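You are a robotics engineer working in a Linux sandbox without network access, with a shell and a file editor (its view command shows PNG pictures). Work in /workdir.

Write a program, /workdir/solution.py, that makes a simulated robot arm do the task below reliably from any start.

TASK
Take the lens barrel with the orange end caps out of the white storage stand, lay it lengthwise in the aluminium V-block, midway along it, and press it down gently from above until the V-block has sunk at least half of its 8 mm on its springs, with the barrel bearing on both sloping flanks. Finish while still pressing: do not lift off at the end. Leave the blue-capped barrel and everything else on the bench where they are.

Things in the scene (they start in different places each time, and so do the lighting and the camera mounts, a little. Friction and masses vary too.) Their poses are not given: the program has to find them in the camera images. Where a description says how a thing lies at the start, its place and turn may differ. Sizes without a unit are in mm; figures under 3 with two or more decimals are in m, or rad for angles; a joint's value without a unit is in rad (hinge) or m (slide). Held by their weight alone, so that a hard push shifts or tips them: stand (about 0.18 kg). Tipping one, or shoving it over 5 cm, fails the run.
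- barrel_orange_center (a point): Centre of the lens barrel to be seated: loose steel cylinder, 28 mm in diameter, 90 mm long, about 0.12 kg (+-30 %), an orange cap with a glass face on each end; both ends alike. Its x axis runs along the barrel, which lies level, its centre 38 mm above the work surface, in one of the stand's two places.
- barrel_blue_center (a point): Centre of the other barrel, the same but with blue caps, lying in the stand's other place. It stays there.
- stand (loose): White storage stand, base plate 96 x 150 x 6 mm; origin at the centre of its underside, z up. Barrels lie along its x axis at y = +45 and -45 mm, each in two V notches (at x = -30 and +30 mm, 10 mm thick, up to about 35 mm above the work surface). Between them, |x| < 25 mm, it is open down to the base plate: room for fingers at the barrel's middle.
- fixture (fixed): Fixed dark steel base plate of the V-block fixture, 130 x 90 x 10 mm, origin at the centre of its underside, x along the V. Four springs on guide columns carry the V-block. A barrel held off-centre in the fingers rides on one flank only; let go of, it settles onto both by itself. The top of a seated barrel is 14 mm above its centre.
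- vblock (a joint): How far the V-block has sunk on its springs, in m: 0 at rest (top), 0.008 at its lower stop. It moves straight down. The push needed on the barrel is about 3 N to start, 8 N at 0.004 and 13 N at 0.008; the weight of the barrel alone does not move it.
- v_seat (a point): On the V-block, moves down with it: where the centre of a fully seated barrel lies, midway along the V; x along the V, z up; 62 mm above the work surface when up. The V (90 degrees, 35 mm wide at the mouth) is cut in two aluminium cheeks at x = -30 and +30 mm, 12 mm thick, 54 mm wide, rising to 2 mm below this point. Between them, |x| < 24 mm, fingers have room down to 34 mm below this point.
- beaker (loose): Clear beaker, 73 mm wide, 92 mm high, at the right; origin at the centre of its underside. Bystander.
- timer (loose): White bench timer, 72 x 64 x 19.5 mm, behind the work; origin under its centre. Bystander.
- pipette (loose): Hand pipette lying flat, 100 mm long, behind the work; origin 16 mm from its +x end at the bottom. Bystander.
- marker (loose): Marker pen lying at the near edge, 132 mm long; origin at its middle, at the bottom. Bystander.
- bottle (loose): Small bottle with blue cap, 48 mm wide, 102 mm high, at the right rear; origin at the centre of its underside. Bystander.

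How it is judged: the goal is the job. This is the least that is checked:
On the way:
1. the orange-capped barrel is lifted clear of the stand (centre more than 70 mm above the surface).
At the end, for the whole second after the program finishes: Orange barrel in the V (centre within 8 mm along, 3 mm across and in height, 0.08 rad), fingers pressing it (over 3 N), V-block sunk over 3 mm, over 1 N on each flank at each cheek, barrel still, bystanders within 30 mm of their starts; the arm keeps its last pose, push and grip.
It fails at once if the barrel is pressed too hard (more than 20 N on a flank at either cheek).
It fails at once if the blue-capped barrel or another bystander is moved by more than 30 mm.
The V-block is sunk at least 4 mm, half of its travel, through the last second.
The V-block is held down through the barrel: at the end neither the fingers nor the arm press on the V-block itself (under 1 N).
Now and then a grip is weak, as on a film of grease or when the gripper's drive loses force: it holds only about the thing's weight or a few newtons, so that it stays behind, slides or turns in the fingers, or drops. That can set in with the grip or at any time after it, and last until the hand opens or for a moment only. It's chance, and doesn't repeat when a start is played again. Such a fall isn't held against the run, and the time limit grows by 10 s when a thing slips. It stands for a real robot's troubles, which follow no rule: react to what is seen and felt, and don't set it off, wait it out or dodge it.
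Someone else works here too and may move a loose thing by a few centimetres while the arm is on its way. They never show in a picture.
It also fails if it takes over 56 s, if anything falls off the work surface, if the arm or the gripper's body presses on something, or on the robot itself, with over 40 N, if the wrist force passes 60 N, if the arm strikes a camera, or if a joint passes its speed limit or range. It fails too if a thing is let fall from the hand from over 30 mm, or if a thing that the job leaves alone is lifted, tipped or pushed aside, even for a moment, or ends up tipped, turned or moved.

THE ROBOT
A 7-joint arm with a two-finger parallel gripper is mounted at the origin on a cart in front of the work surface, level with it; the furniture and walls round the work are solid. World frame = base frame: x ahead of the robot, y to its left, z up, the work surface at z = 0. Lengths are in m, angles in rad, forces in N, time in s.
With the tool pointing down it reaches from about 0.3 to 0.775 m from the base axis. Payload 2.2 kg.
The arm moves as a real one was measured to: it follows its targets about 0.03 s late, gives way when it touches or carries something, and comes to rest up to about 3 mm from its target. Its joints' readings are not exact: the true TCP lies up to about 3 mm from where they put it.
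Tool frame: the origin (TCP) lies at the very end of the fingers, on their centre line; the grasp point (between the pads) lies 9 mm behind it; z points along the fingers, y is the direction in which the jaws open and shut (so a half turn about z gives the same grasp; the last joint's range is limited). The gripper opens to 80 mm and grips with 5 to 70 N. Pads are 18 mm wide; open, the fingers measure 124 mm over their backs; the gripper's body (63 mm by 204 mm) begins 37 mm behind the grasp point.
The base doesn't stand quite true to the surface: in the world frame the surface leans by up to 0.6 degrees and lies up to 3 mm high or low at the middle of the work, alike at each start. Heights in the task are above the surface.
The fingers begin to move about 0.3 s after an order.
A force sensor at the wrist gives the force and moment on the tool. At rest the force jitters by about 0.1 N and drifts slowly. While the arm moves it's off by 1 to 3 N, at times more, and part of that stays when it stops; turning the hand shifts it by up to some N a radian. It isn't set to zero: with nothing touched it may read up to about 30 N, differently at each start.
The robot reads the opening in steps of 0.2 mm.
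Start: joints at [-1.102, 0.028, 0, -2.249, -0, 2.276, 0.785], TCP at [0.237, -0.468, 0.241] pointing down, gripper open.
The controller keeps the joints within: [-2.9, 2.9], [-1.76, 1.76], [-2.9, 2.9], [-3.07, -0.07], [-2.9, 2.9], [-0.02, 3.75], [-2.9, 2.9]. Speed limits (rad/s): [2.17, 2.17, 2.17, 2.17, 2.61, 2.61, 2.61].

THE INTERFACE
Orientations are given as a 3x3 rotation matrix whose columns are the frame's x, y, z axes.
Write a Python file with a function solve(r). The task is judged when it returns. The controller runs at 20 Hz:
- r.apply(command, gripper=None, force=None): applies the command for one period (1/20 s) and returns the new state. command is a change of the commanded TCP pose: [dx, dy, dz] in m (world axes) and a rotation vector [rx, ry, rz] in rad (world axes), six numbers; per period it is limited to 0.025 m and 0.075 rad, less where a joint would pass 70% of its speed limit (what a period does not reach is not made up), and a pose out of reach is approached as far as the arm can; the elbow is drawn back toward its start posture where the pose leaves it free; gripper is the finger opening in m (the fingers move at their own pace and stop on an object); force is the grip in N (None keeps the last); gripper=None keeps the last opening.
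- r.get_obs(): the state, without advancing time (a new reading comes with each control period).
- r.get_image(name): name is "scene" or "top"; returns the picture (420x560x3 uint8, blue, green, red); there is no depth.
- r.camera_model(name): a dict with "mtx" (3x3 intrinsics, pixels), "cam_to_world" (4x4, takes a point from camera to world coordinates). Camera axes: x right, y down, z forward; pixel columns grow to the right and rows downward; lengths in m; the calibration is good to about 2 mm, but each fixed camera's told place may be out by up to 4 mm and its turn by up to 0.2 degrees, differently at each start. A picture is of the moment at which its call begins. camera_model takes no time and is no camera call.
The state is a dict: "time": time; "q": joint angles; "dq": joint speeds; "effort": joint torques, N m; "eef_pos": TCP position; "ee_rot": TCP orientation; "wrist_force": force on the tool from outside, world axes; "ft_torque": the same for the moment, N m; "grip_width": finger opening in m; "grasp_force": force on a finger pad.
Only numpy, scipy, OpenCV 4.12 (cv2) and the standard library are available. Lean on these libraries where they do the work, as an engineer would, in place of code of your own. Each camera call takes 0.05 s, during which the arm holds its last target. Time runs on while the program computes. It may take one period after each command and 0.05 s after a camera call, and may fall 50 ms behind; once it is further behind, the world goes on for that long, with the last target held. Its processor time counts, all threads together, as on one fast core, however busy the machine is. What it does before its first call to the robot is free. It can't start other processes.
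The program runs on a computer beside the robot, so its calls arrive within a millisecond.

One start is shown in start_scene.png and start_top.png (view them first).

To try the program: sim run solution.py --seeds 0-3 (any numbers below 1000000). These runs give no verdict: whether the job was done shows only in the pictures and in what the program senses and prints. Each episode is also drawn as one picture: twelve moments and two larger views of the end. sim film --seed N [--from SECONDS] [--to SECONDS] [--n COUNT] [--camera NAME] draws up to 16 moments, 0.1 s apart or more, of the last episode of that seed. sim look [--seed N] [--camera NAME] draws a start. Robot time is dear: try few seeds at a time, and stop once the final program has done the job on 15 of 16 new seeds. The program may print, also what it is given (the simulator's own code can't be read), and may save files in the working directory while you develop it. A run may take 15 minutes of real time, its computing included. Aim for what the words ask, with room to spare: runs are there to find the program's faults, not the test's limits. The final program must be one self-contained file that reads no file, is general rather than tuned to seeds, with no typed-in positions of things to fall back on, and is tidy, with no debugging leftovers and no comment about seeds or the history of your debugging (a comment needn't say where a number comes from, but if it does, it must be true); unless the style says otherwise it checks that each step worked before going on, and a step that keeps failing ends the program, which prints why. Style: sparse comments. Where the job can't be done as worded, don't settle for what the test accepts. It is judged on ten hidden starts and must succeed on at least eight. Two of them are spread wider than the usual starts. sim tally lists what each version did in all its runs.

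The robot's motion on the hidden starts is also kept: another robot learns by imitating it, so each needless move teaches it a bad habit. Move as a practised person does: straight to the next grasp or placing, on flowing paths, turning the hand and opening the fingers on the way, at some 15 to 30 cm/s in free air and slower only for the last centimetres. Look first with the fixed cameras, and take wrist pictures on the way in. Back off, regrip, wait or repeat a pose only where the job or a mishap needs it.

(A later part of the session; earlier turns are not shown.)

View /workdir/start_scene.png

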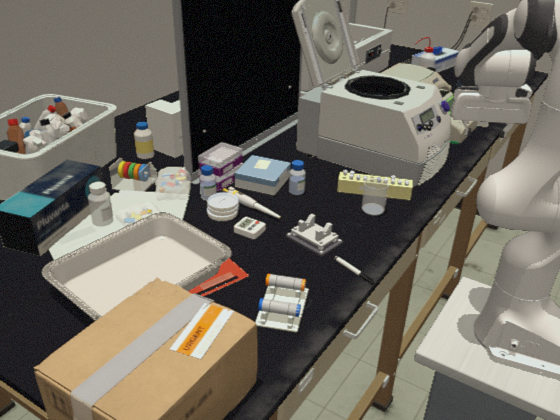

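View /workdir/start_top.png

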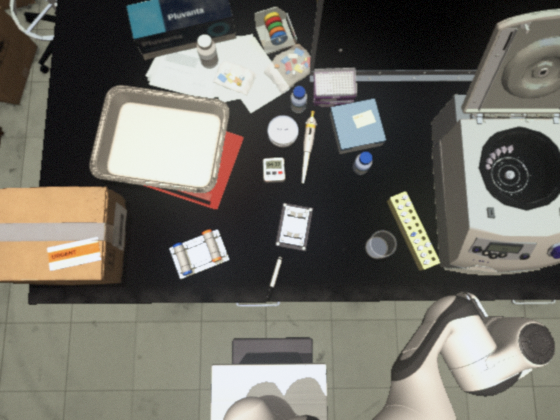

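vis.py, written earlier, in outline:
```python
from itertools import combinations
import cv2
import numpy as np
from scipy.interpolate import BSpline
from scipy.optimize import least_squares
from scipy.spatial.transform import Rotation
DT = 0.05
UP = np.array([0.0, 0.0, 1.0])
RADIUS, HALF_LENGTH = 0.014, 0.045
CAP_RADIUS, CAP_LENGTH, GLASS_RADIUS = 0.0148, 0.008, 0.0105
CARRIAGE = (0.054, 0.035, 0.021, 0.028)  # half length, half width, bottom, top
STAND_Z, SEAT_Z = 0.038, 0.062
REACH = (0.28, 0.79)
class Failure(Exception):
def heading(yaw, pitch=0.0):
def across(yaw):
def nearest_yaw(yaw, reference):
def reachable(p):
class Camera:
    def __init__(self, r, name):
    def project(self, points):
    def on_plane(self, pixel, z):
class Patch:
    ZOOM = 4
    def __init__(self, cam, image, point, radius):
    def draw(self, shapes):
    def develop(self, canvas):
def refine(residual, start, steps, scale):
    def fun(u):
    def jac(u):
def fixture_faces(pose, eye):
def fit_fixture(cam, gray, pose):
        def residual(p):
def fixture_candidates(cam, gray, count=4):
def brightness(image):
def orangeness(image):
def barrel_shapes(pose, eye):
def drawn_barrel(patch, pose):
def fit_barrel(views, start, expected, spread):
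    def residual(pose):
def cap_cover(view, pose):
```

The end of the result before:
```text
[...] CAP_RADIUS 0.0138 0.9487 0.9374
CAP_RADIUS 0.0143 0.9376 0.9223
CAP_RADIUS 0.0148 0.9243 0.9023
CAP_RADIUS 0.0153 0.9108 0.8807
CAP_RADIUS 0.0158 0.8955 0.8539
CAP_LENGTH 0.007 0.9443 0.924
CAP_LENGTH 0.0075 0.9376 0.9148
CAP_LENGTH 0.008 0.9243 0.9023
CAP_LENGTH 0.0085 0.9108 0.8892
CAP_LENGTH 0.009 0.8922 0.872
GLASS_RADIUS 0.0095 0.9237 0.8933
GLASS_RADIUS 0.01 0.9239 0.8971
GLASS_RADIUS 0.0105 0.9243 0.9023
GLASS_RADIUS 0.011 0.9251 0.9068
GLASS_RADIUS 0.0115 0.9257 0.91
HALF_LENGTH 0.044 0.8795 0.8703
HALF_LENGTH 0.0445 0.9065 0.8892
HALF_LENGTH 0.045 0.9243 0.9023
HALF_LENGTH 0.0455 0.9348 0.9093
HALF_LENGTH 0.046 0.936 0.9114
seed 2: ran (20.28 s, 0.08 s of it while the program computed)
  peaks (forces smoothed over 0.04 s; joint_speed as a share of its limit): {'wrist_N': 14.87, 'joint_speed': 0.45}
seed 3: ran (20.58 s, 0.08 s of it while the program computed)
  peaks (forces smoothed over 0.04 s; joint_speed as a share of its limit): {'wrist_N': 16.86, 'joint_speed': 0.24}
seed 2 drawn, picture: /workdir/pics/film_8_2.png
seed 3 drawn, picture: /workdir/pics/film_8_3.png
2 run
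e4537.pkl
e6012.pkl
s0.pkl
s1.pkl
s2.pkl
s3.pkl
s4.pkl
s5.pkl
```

```bash
cd /workdir; python3 -c "import matplotlib" ; cat > t3.py <<'E'
import pickle,numpy as np,cv2
from vis import *
np.set_printoptions(precision=2,suppress=True,linewidth=200)
for f in('e6012','e4537'):
    d=pickle.load(open(f'data/{f}.pkl','rb'));last=None
    for k,(t,p,o) in enumerate(d['log']):
        if (f=='e6012' and k%4==0) or t!=last or (t in('close','place','press') and k%(2 if f=='e6012' else 3)==0): print(t,round(o['time'],2),'z%.1f'%(p[2]*1e3),(o['eef_pos']-p)*1e3,o['wrist_force'],o['ft_torque'],round(o['grip_width']*1e3,1),round(o['grasp_force'],1))
        last=t
    class R:
        def camera_model(s,n): return d[n+'_m']
    rows=[]
    for j,n in enumerate(('top','scene')):
        c=Camera(R(),n);L=[]
        for t,o,ims in d['pics']:
            u=c.project(o['eef_pos']);x,y=np.clip(u.astype(int)-[60,80],0,[440,300])
            im=cv2.resize(ims[j][y:y+120,x:x+120],None,fx=3.25,fy=3.25,interpolation=cv2.INTER_CUBIC);cv2.circle(im,np.int32((u-[x,y]+.5)*3.25),2,(0,255,0),-1);cv2.putText(im,t,(5,20),0,.7,(0,255,0),2);L.append(im)
        rows+=[np.hstack(L[:5]),np.hstack(L[5:])]
    cv2.imwrite(f+'.png',np.vstack(rows))
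E
python3 t3.py
```

View /workdir/e6012.png

View /workdir/pics/film_8_2.png

```text
go 0.33 z240.4 [-0.26 -0.48  0.06] [-0.12 -2.34 -9.04] [ 0.06 -0.12  0.03] 80.5 0.0
go 0.53 z239.0 [-1.26 -4.78 -0.27] [-0.27 -3.23 -8.96] [ 0.01 -0.1   0.04] 80.5 0.0
go 0.73 z236.1 [-1.56 -5.46  0.51] [-0.42 -3.34 -8.97] [ 0.03 -0.11  0.04] 80.5 0.0
go 0.93 z231.9 [-2.02 -6.72  0.45] [-0.88 -3.34 -9.  ] [ 0.03 -0.12  0.04] 80.5 0.0
go 1.13 z226.7 [-2.34 -7.22  0.75] [-0.25 -3.62 -7.78] [ 0.04 -0.08  0.03] 80.5 0.0
go 1.33 z220.7 [-2.65 -7.44  0.78] [ -0.03  -3.67 -10.83] [ 0.07 -0.08  0.04] 80.5 0.0
go 1.53 z214.3 [-2.97 -7.38  0.87] [  0.32  -1.57 -11.15] [ 0.09 -0.07  0.02] 80.5 0.0
go 1.73 z207.7 [-3.62 -7.    1.43] [-0.15 -2.75 -9.71] [ 0.1  -0.08  0.01] 80.5 0.0
go 1.93 z201.3 [-5.03 -5.98  1.67] [-2.37 -2.04 -9.29] [ 0.12 -0.05  0.04] 80.5 0.0
go 2.13 z195.2 [-4.48 -5.32  1.36] [-0.07 -1.15 -9.44] [ 0.12 -0.06  0.02] 80.5 0.0
go 2.33 z189.8 [-4.32 -4.53  1.28] [ 0.38 -0.99 -9.63] [ 0.15 -0.03  0.02] 80.5 0.0
go 2.53 z185.3 [-3.55 -3.83  0.99] [-0.13 -1.49 -8.51] [ 0.17 -0.05 -0.  ] 80.5 0.0
go 2.73 z182.0 [-2.26 -2.14  0.55] [  0.93  -0.59 -10.34] [ 0.18 -0.07  0.01] 80.5 0.0
go 2.93 z180.2 [-1.04 -0.68  0.29] [-0.17 -0.61 -9.39] [ 0.2  -0.05  0.01] 80.5 0.0
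w 3.08 z180.0 [-0.11  0.11  0.12] [-0.14 -1.5  -8.76] [ 0.17 -0.02  0.01] 80.5 0.0
w 3.13 z180.0 [-0.1  -0.42  0.  ] [-0.19 -1.67 -8.91] [0.15 0.   0.01] 80.5 0.0
go 3.43 z179.5 [-0.11 -1.57  0.15] [ 0.1  -1.71 -8.87] [ 0.13 -0.01  0.02] 80.5 0.0
go 3.63 z169.1 [-1.21 -6.63  4.11] [-0.38 -3.19 -8.09] [ 0.04 -0.02 -0.  ] 80.5 0.0
go 3.83 z150.2 [-2.   -5.62  3.22] [-0.89 -1.54 -7.91] [ 0.13 -0.03  0.  ] 80.5 0.0
go 4.03 z129.7 [-2.08 -5.02  3.08] [ 1.56 -1.92 -9.73] [ 0.15 -0.01  0.02] 80.5 0.0
go 4.23 z114.3 [-1.92 -2.21  1.37] [-0.41 -0.73 -9.17] [ 0.21 -0.03  0.02] 80.5 0.0
w 4.43 z110.0 [-0.92  1.01 -0.53] [-0.32 -0.89 -8.82] [0.21 0.01 0.01] 80.5 0.0
w 4.63 z110.0 [ 0.44 -1.94 -0.61] [-0.02 -1.72 -8.69] [ 0.09 -0.04 -0.  ] 80.5 0.0
down 4.93 z109.3 [ 0.2  -0.92  0.35] [-0.1  -1.51 -8.93] [ 0.15 -0.01  0.  ] 80.5 0.0
down 5.13 z94.3 [-0.68 -1.28  6.1 ] [-0.52 -2.17 -8.25] [ 0.14 -0.03  0.02] 80.5 0.0
down 5.33 z68.5 [-1.72 -1.45  3.72] [-0.27 -1.51 -9.73] [ 0.13 -0.    0.  ] 80.5 0.0
down 5.53 z42.7 [-1.48 -1.23  3.36] [-1.22 -1.24 -8.92] [ 0.12 -0.03  0.02] 80.5 0.0
down 5.73 z27.7 [-1.02 -1.24  0.12] [ 0.22 -2.09 -9.41] [ 0.12 -0.    0.02] 80.5 0.0
w 5.83 z27.0 [-0.54 -1.3  -1.01] [-0.45 -1.69 -8.8 ] [ 0.1   0.02 -0.  ] 80.5 0.0
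w 5.93 z27.0 [ 0.26 -0.94 -0.28] [-0.35 -1.77 -8.81] [ 0.15 -0.06  0.01] 80.5 0.0
w 6.13 z27.0 [ 0.18 -0.89 -0.41] [-0.18 -1.36 -8.89] [ 0.13 -0.02  0.  ] 80.5 0.0
close 6.33 z27.0 [ 0.12 -0.81 -0.47] [-0.07 -1.44 -8.99] [ 0.15 -0.01 -0.  ] 80.5 0.0
close 6.43 z27.0 [ 0.22 -1.11 -0.46] [-0.01 -1.69 -8.84] [ 0.14 -0.03  0.01] 80.5 0.0
close 6.53 z27.0 [ 0.2  -1.06 -0.47] [ 0.19 -1.68 -8.93] [ 0.16 -0.02  0.  ] 80.5 0.0
close 6.63 z27.0 [ 0.12 -0.83 -0.45] [-0.39 -1.48 -9.04] [ 0.15 -0.01 -0.  ] 78.3 0.0
close 6.73 z27.0 [ 0.15 -0.88 -0.43] [-0.17 -1.54 -8.96] [ 0.15 -0.03  0.  ] 69.6 0.0
close 6.83 z27.0 [ 0.19 -1.   -0.43] [-0.2 -1.5 -8.8] [ 0.13 -0.01 -0.  ] 59.8 0.0
close 6.93 z27.0 [ 0.18 -0.98 -0.43] [-0.1  -1.6  -8.77] [ 0.13 -0.03 -0.  ] 49.9 0.0
close 7.03 z27.0 [ 0.16 -1.09 -0.44] [-0.36 -1.66 -8.94] [ 0.09 -0.02 -0.03] 39.9 0.2
close 7.13 z27.0 [ 0.45 -2.02 -0.48] [-0.54 -3.15 -8.52] [-0.19  0.07 -0.01] 29.8 0.7
close 7.23 z27.0 [ 0.46 -1.87 -0.45] [-0.17 -2.87 -8.73] [-0.12 -0.07 -0.03] 27.4 30.0
close 7.33 z27.0 [ 0.44 -1.82 -0.44] [-0.2  -2.64 -8.98] [-0.15 -0.06 -0.02] 27.4 30.0
close 7.43 z27.0 [ 0.44 -1.82 -0.44] [-0.24 -2.73 -8.79] [-0.1  -0.07 -0.01] 27.4 30.0
close 7.53 z27.0 [ 0.45 -1.82 -0.43] [-0.11 -2.74 -8.69] [-0.12 -0.06 -0.02] 27.4 30.0
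lift 7.73 z28.2 [ 0.5  -1.77 -1.54] [ -0.66  -2.31 -10.22] [-0.03  0.01  0.  ] 27.4 30.0
lift 7.93 z51.1 [ 1.96 -0.47 -8.55] [ -0.94  -1.84 -11.98] [ 0.18 -0.04  0.01] 27.4 30.0
lift 8.13 z83.5 [ 1.97 -1.27 -2.73] [-0.08 -1.42 -9.13] [ 0.14 -0.04 -0.  ] 27.4 30.0
lift 8.33 z100.0 [ 1.03 -1.12  0.81] [-0.05 -1.58 -9.23] [ 0.13 -0.    0.01] 27.4 30.0
w 8.38 z100.0 [ 0.82 -1.06  1.59] [-0.19 -1.7  -9.13] [ 0.14 -0.02  0.  ] 27.4 30.0
w 8.53 z100.0 [-0.57 -1.37 -0.47] [ -0.19  -1.52 -10.72] [0.13 0.01 0.02] 27.4 30.0
w 8.73 z100.0 [-0.29 -1.26 -0.46] [  0.1   -1.7  -10.68] [ 0.14 -0.04  0.01] 27.4 30.0
carry 8.88 z100.0 [-0.49 -0.51 -0.49] [ -0.21  -1.47 -10.44] [ 0.18 -0.01  0.01] 27.4 30.0
carry 9.03 z100.0 [-1.19  4.35 -0.63] [ -1.    -0.01 -10.72] [ 0.3   0.01 -0.  ] 27.4 30.0
carry 9.23 z100.0 [-0.68  4.35 -1.25] [  0.65   0.08 -11.4 ] [ 0.2  -0.01  0.  ] 27.4 30.0
carry 9.43 z100.0 [-2.22  5.59 -0.89] [ 1.59  0.73 -9.52] [ 0.22  0.02 -0.01] 27.4 30.0
carry 9.63 z100.0 [-3.15  5.41  0.46] [ -0.35  -2.77 -11.23] [0.19 0.05 0.  ] 27.4 30.0
carry 9.83 z100.0 [-3.21  5.35 -0.29] [  0.6   -1.4  -11.34] [ 0.18  0.04 -0.02] 27.4 30.0
carry 10.03 z100.0 [-3.4   4.27 -0.  ] [-1.05 -0.12 -9.62] [ 0.1   0.06 -0.03] 27.4 30.0
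carry 10.23 z100.0 [-3.03  2.58 -0.35] [-1.43 -2.7  -9.97] [ 0.08  0.07 -0.  ] 27.4 30.0
carry 10.43 z100.0 [-2.22  0.25 -0.42] [-0.95 -1.75 -9.88] [0.08 0.08 0.  ] 27.4 30.0
carry 10.63 z100.0 [-0.83 -2.69 -0.62] [ -0.42  -1.89 -11.17] [ 0.02  0.08 -0.02] 27.4 30.0
carry 10.83 z88.7 [-1.24 -0.28  4.56] [-1.03 -1.54 -8.9 ] [ 0.17  0.11 -0.03] 27.4 30.0
carry 11.03 z71.3 [-1.73 -0.39 -0.43] [ -0.98  -0.97 -11.12] [ 0.12  0.11 -0.03] 27.4 30.0
w 11.18 z68.0 [-0.92 -0.76 -2.6 ] [ -0.86  -0.94 -10.73] [ 0.12  0.14 -0.03] 27.4 30.0
w 11.23 z68.0 [-0.26 -0.91 -1.79] [ -0.81  -1.   -10.19] [ 0.12  0.1  -0.01] 27.4 30.0
w 11.43 z68.0 [ 0.09 -0.87 -0.91] [ -0.66  -0.67 -10.19] [ 0.12  0.08 -0.01] 27.4 30.0
place 11.68 z67.9 [ 0.08 -0.88 -0.86] [ -0.73  -1.16 -10.44] [ 0.12  0.1  -0.02] 27.4 30.0
place 11.73 z67.8 [ 0.08 -0.89 -0.71] [ -0.65  -1.14 -10.29] [ 0.14  0.09 -0.02] 27.4 30.0
place 11.83 z67.2 [ 0.05 -0.93 -0.14] [ -0.56  -1.21 -10.09] [ 0.12  0.08 -0.02] 27.4 30.0
place 11.93 z66.3 [-0.14 -0.84  0.43] [-0.44 -0.98 -9.79] [ 0.12  0.09 -0.02] 27.4 30.0
place 12.03 z65.1 [-0.62 -0.67  0.45] [ -0.38  -1.2  -10.2 ] [ 0.13  0.11 -0.03] 27.4 30.0
place 12.13 z63.6 [-0.93 -0.59  0.39] [ -0.41  -0.9  -10.87] [ 0.11  0.11 -0.  ] 27.4 30.0
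place 12.23 z62.0 [-0.99 -0.61  0.44] [  0.08  -1.42 -10.16] [0.12 0.09 0.01] 27.4 30.0
place 12.33 z60.1 [-1.17 -0.53  0.44] [ -0.25  -1.03 -10.28] [ 0.12  0.1  -0.02] 27.4 30.0
place 12.43 z58.1 [-1.16 -0.57  0.51] [-0.48 -1.75 -9.07] [-0.05  0.11  0.02] 27.4 30.0
place 12.53 z56.1 [-0.67 -1.4   1.44] [ 0.08 -2.46 -8.75] [-0.16  0.02  0.02] 27.4 30.0
place 12.63 z54.0 [-0.3  -2.09  2.38] [ 0.2  -3.48 -6.94] [-0.31 -0.    0.05] 27.4 30.0
place 12.73 z51.9 [-0.07 -2.53  2.97] [ 0.83 -3.72 -5.98] [-0.44 -0.01  0.09] 27.4 30.0
place 12.83 z49.9 [ 0.22 -3.02  3.44] [ 0.71 -3.81 -4.75] [-0.59 -0.07  0.06] 27.4 30.0
w 12.88 z49.9 [ 0.4  -3.31  2.87] [ 0.75 -4.12 -4.92] [-0.63 -0.09  0.06] 27.4 30.0
w 12.93 z49.9 [ 0.51 -3.49  2.67] [ 0.6  -4.65 -5.13] [-0.64 -0.07  0.07] 27.4 30.0
w 13.13 z49.9 [ 0.59 -3.58  2.74] [ 0.36 -4.51 -5.  ] [-0.66  0.02  0.09] 27.4 30.0
open 13.38 z49.9 [ 0.59 -3.59  2.73] [ 0.39 -4.68 -5.06] [-0.64 -0.01  0.08] 27.4 30.0
open 13.43 z49.9 [ 0.6  -3.58  2.74] [ 0.44 -4.65 -5.06] [-0.67 -0.03  0.08] 27.4 30.0
open 13.63 z49.9 [ 0.6  -3.59  2.74] [ 0.78 -4.7  -4.96] [-0.67 -0.04  0.08] 27.4 30.0
open 13.83 z49.9 [-0.32 -0.56 -0.19] [-0.56 -0.96 -9.3 ] [ 0.18  0.11 -0.03] 43.1 0.0
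open 14.03 z49.9 [-0.17 -0.85 -0.1 ] [-0.52 -1.36 -9.33] [ 0.12  0.08 -0.01] 49.9 0.0
up 14.18 z50.7 [-0.15 -0.89 -0.95] [-0.61 -0.92 -9.29] [ 0.15  0.09 -0.01] 50.0 0.0
up 14.23 z53.2 [ 0.1  -0.97 -2.83] [ -0.97  -0.81 -10.02] [ 0.15  0.13 -0.01] 50.0 0.0
up 14.43 z71.5 [ 1.85 -1.58 -3.95] [-0.52 -1.84 -9.61] [ 0.12  0.07 -0.01] 50.0 0.0
up 14.63 z87.1 [ 1.06 -1.34  0.61] [-0.89 -0.66 -7.8 ] [ 0.13  0.11 -0.02] 50.0 0.0
w 14.73 z88.0 [ 0.78 -1.2   1.45] [-0.31 -1.11 -8.59] [ 0.13  0.05 -0.  ] 50.0 0.0
w 14.83 z88.0 [-0.21 -0.9   0.39] [-1.06 -0.97 -9.35] [ 0.14  0.11 -0.  ] 50.0 0.0
w 15.03 z88.0 [-0.29 -0.86  0.28] [-0.71 -1.14 -9.02] [0.14 0.08 0.  ] 47.9 0.0
w 15.23 z88.0 [-0.27 -0.82  0.28] [-0.75 -1.04 -9.04] [ 0.13  0.09 -0.03] 29.4 0.0
w 15.43 z88.0 [-0.28 -0.82  0.29] [-0.76 -1.01 -8.85] [ 0.13  0.08 -0.01] 9.3 0.0
w 15.63 z88.0 [-0.27 -0.81  0.28] [-0.9  -0.75 -8.92] [ 0.14  0.1  -0.02] 0.5 0.0
press 15.83 z88.0 [-0.27 -0.81  0.32] [-0.67 -0.99 -8.83] [0.15 0.1  0.  ] 0.5 0.0
press 15.93 z87.7 [-0.27 -0.82  0.56] [-0.8  -0.82 -8.84] [ 0.13  0.09 -0.03] 0.5 0.0
press 16.03 z87.3 [-0.29 -0.81  0.99] [-0.76 -1.02 -8.77] [ 0.14  0.09 -0.02] 0.5 0.0
press 16.13 z86.6 [-0.39 -0.76  1.18] [-0.88 -0.88 -9.  ] [ 0.13  0.08 -0.01] 0.5 0.0
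press 16.23 z85.7 [-0.43 -0.76  1.05] [-0.29 -1.27 -8.68] [ 0.12  0.1  -0.01] 0.5 0.0
press 16.33 z84.6 [-0.49 -0.75  0.97] [-0.44 -0.85 -8.67] [ 0.13  0.09 -0.01] 0.5 0.0
press 16.43 z83.4 [-0.54 -0.74  1.07] [-0.51 -1.02 -9.03] [ 0.13  0.09 -0.  ] 0.5 0.0
press 16.53 z82.1 [-0.61 -0.71  1.14] [-0.6  -1.17 -8.84] [ 0.13  0.09 -0.03] 0.5 0.0
press 16.63 z80.6 [-0.7  -0.69  1.1 ] [-1.02 -0.64 -8.8 ] [ 0.12  0.08 -0.  ] 0.5 0.0
press 16.73 z79.0 [-0.78 -0.66  1.08] [-0.84 -1.34 -8.8 ] [ 0.13  0.1  -0.02] 0.5 0.0
press 16.83 z77.3 [-0.87 -0.63  1.09] [-0.57 -1.14 -8.78] [ 0.13  0.09 -0.01] 0.5 0.0
press 16.93 z75.5 [-0.94 -0.62  1.12] [-0.92 -1.46 -8.53] [ 0.12  0.09 -0.01] 0.5 0.0
press 17.03 z73.7 [-0.93 -0.61  1.13] [-0.14 -1.31 -9.41] [0.12 0.11 0.01] 0.5 0.0
press 17.13 z71.8 [-0.81 -0.65  1.38] [-1.52 -0.72 -7.24] [ 0.17  0.24 -0.01] 0.5 1.1
press 17.23 z69.9 [-0.84 -0.64  2.55] [-1.52 -0.5  -6.09] [0.18 0.27 0.  ] 0.5 1.4
press 17.33 z68.1 [-0.81 -0.63  3.28] [-2.   -0.26 -4.65] [ 0.2   0.33 -0.01] 0.5 2.1
press 17.43 z66.2 [-0.77 -0.65  3.64] [-2.52 -0.51 -3.45] [ 0.23  0.43 -0.01] 0.5 2.9
press 17.53 z64.3 [-0.75 -0.65  4.34] [-2.58 -0.22 -2.05] [ 0.26  0.5  -0.01] 0.5 3.5
press 17.63 z62.5 [-0.75 -0.66  5.07] [-3.16 -0.55 -0.47] [ 0.29  0.58 -0.02] 0.5 4.1
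press 17.73 z60.7 [-0.73 -0.65  5.61] [-3.74 -0.31  0.59] [ 0.31  0.7  -0.  ] 0.5 4.8
press 17.83 z59.0 [-0.72 -0.66  6.17] [-3.96  0.25  2.03] [ 0.33  0.78 -0.  ] 0.5 5.4
w 17.93 z58.2 [-0.62 -0.68  6.52] [-6.05  0.55  5.05] [ 0.47  1.21 -0.02] 0.5 7.0
w 18.13 z58.2 [-0.62 -0.69  6.53] [-6.03  0.62  4.82] [ 0.44  1.19 -0.01] 0.5 6.9
w 18.33 z58.2 [-0.63 -0.68  6.52] [-6.07  0.66  4.78] [ 0.45  1.2  -0.03] 0.5 6.9
w 18.53 z58.2 [-0.62 -0.68  6.53] [-6.    0.51  4.78] [ 0.44  1.18 -0.02] 0.5 6.9
w 18.73 z58.2 [-0.62 -0.69  6.53] [-5.91  0.63  4.77] [ 0.45  1.17 -0.02] 0.5 6.9
go 0.33 z240.4 [-0.25 -0.46  0.06] [2.88 0.06 0.5 ] [-0.02 -0.02  0.02] 80.5 0.0
w 3.08 z180.0 [-0.2   0.09  0.23] [ 1.49  0.13 -0.19] [0.02 0.04 0.02] 80.5 0.0
go 3.43 z179.5 [-0.27 -1.54  0.5 ] [ 1.58 -0.45  0.13] [-0.04  0.03  0.  ] 80.5 0.0
w 4.43 z110.0 [-0.94  0.97 -0.44] [1.02 0.34 0.44] [0.07 0.07 0.01] 80.5 0.0
down 4.93 z109.3 [ 0.14 -1.08  0.35] [ 1.49  0.07 -0.08] [0.01 0.04 0.  ] 80.5 0.0
w 5.83 z27.0 [-0.57 -1.31 -0.95] [ 1.69 -0.5  -0.12] [-0.05  0.08  0.  ] 80.5 0.0
close 6.33 z27.0 [ 0.08 -0.89 -0.45] [ 1.69 -0.   -0.01] [-0.01  0.04  0.01] 80.5 0.0
close 6.48 z27.0 [ 0.19 -1.23 -0.44] [ 1.68 -0.09  0.32] [-0.02  0.02 -0.01] 80.5 0.0
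close 6.63 z27.0 [ 0.11 -0.9  -0.42] [1.99 0.35 0.36] [ 0.    0.03 -0.01] 78.3 0.0
close 6.78 z27.0 [ 0.16 -1.03 -0.41] [ 1.87 -0.05  0.38] [-0.01  0.03  0.01] 64.7 0.0
close 6.93 z27.0 [ 0.16 -1.06 -0.41] [1.85 0.14 0.42] [-0.02  0.02  0.02] 49.9 0.0
close 7.08 z27.0 [ 0.15 -1.01 -0.4 ] [1.73 0.04 0.26] [-0.02  0.04 -0.01] 34.9 0.0
close 7.23 z27.0 [ 0.02 -0.5  -0.38] [1.57 0.35 0.43] [0.08 0.08 0.01] 27.4 30.0
close 7.38 z27.0 [ 0.03 -0.5  -0.37] [1.31 0.67 0.36] [0.11 0.1  0.  ] 27.4 30.0
close 7.53 z27.0 [ 0.03 -0.5  -0.37] [1.33 0.61 0.31] [0.13 0.12 0.01] 27.4 30.0
lift 7.73 z28.2 [ 0.1  -0.49 -1.48] [ 1.62  0.14 -1.24] [0.05 0.07 0.  ] 27.4 30.0
w 8.38 z100.0 [ 0.83 -1.4   1.61] [ 1.64 -0.5   0.1 ] [-0.03  0.02 -0.01] 27.4 30.0
carry 8.88 z100.0 [-0.26 -0.91 -0.42] [ 1.52 -0.03 -1.72] [ 0.01  0.03 -0.  ] 27.4 30.0
w 11.18 z68.0 [-0.84 -0.95 -1.99] [ 2.24  0.7  -1.73] [0.03 0.06 0.  ] 27.4 30.0
place 11.68 z67.9 [ 0.04 -0.84 -0.71] [ 2.02  0.07 -1.8 ] [0.   0.02 0.  ] 27.4 30.0
place 11.73 z67.8 [ 0.04 -0.77 -0.57] [ 2.18  0.23 -1.74] [0.01 0.01 0.01] 27.4 30.0
place 11.88 z66.8 [ 0.   -0.76  0.38] [ 2.3   0.23 -1.4 ] [ 0.01  0.   -0.01] 27.4 30.0
place 12.03 z65.1 [-0.65 -0.83  1.02] [ 2.24  0.03 -1.59] [ 0.01 -0.   -0.02] 27.4 30.0
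place 12.18 z62.8 [-0.98 -0.71  0.88] [ 2.04 -0.06 -1.19] [ 0.02 -0.02  0.02] 27.4 30.0
place 12.33 z60.1 [-1.24 -0.73  0.87] [ 2.36 -0.12 -1.23] [-0.   -0.    0.01] 27.4 30.0
place 12.48 z57.1 [-1.16 -0.75  0.99] [ 2.28  0.12 -1.41] [-0.01 -0.    0.01] 27.4 30.0
place 12.63 z54.0 [-1.18 -0.75  0.93] [ 2.48  0.13 -1.39] [0.02 0.   0.02] 27.4 30.0
place 12.78 z50.9 [-1.   -0.57  1.08] [2.01 1.83 1.26] [ 0.43  0.04 -0.  ] 27.4 30.0
place 12.93 z47.9 [-0.26  0.75  2.3 ] [2.49 2.34 2.2 ] [ 0.36  0.   -0.08] 27.4 30.0
w 13.08 z46.0 [-0.22  0.71  2.21] [1.54 2.49 4.17] [ 0.52  0.14 -0.07] 27.4 30.0
open 13.58 z46.0 [-0.07  0.71  2.06] [1.25 2.47 4.38] [ 0.49  0.19 -0.09] 27.4 30.0
up 14.38 z47.0 [-0.44 -0.9  -0.25] [2.19 0.31 0.12] [0.01 0.02 0.02] 50.0 0.0
w 14.93 z88.0 [ 0.71 -0.5   1.72] [2.31 0.04 0.5 ] [-0.01 -0.05  0.03] 50.0 0.0
press 16.03 z88.0 [-0.23 -0.75  0.6 ] [2.12 0.02 0.03] [0.01 0.01 0.02] 0.5 0.0
press 16.13 z87.7 [-0.24 -0.71  0.84] [ 2.39 -0.02  0.07] [0.   0.01 0.01] 0.5 0.0
press 16.28 z86.9 [-0.27 -0.73  1.39] [ 2.43 -0.11  0.37] [0.02 0.01 0.01] 0.5 0.0
press 16.43 z85.7 [-0.39 -0.74  1.28] [1.77 0.14 0.43] [ 0.01 -0.01  0.03] 0.5 0.0
press 16.58 z84.0 [-0.49 -0.72  1.29] [1.96 0.24 0.13] [0.01 0.01 0.01] 0.5 0.0
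press 16.73 z82.1 [-0.64 -0.72  1.39] [ 2.24 -0.08 -0.02] [ 0.    0.   -0.01] 0.5 0.0
press 16.88 z79.8 [-0.83 -0.71  1.35] [ 2.05  0.36 -0.25] [0.02 0.02 0.02] 0.5 0.0
press 17.03 z77.3 [-0.9 -0.7  1.4] [2.31 0.4  0.59] [0.02 0.02 0.01] 0.5 0.0
press 17.18 z74.6 [-0.86 -0.72  1.43] [2.65 0.64 0.02] [ 0.   -0.01 -0.  ] 0.5 0.0
press 17.33 z71.8 [-0.87 -0.73  1.43] [ 2.34 -0.01  0.05] [ 0.   -0.    0.01] 0.5 0.0
press 17.48 z69.0 [-0.79 -0.75  1.88] [1.36 0.21 2.65] [0.02 0.21 0.01] 0.5 1.4
press 17.63 z66.2 [-0.77 -0.76  3.13] [1.07 0.07 4.88] [0.02 0.32 0.01] 0.5 2.3
press 17.78 z63.4 [-0.66 -0.8   3.69] [0.34 0.61 7.26] [0.04 0.47 0.02] 0.5 3.6
press 17.93 z60.7 [-0.52 -0.83  4.56] [-0.14  0.45  9.3 ] [0.06 0.56 0.  ] 0.5 4.6
press 18.08 z58.2 [-0.42 -0.86  5.24] [-1.    0.27 11.85] [0.05 0.7  0.  ] 0.5 5.9
w 18.23 z56.7 [ 0.06 -0.97  6.64] [-1.92  0.18 16.5 ] [0.07 0.95 0.03] 0.5 8.1
Traceback (most recent call last):
  File "<string>", line 1, in <module>
    import matplotlib
ModuleNotFoundError: No module named 'matplotlib'
```

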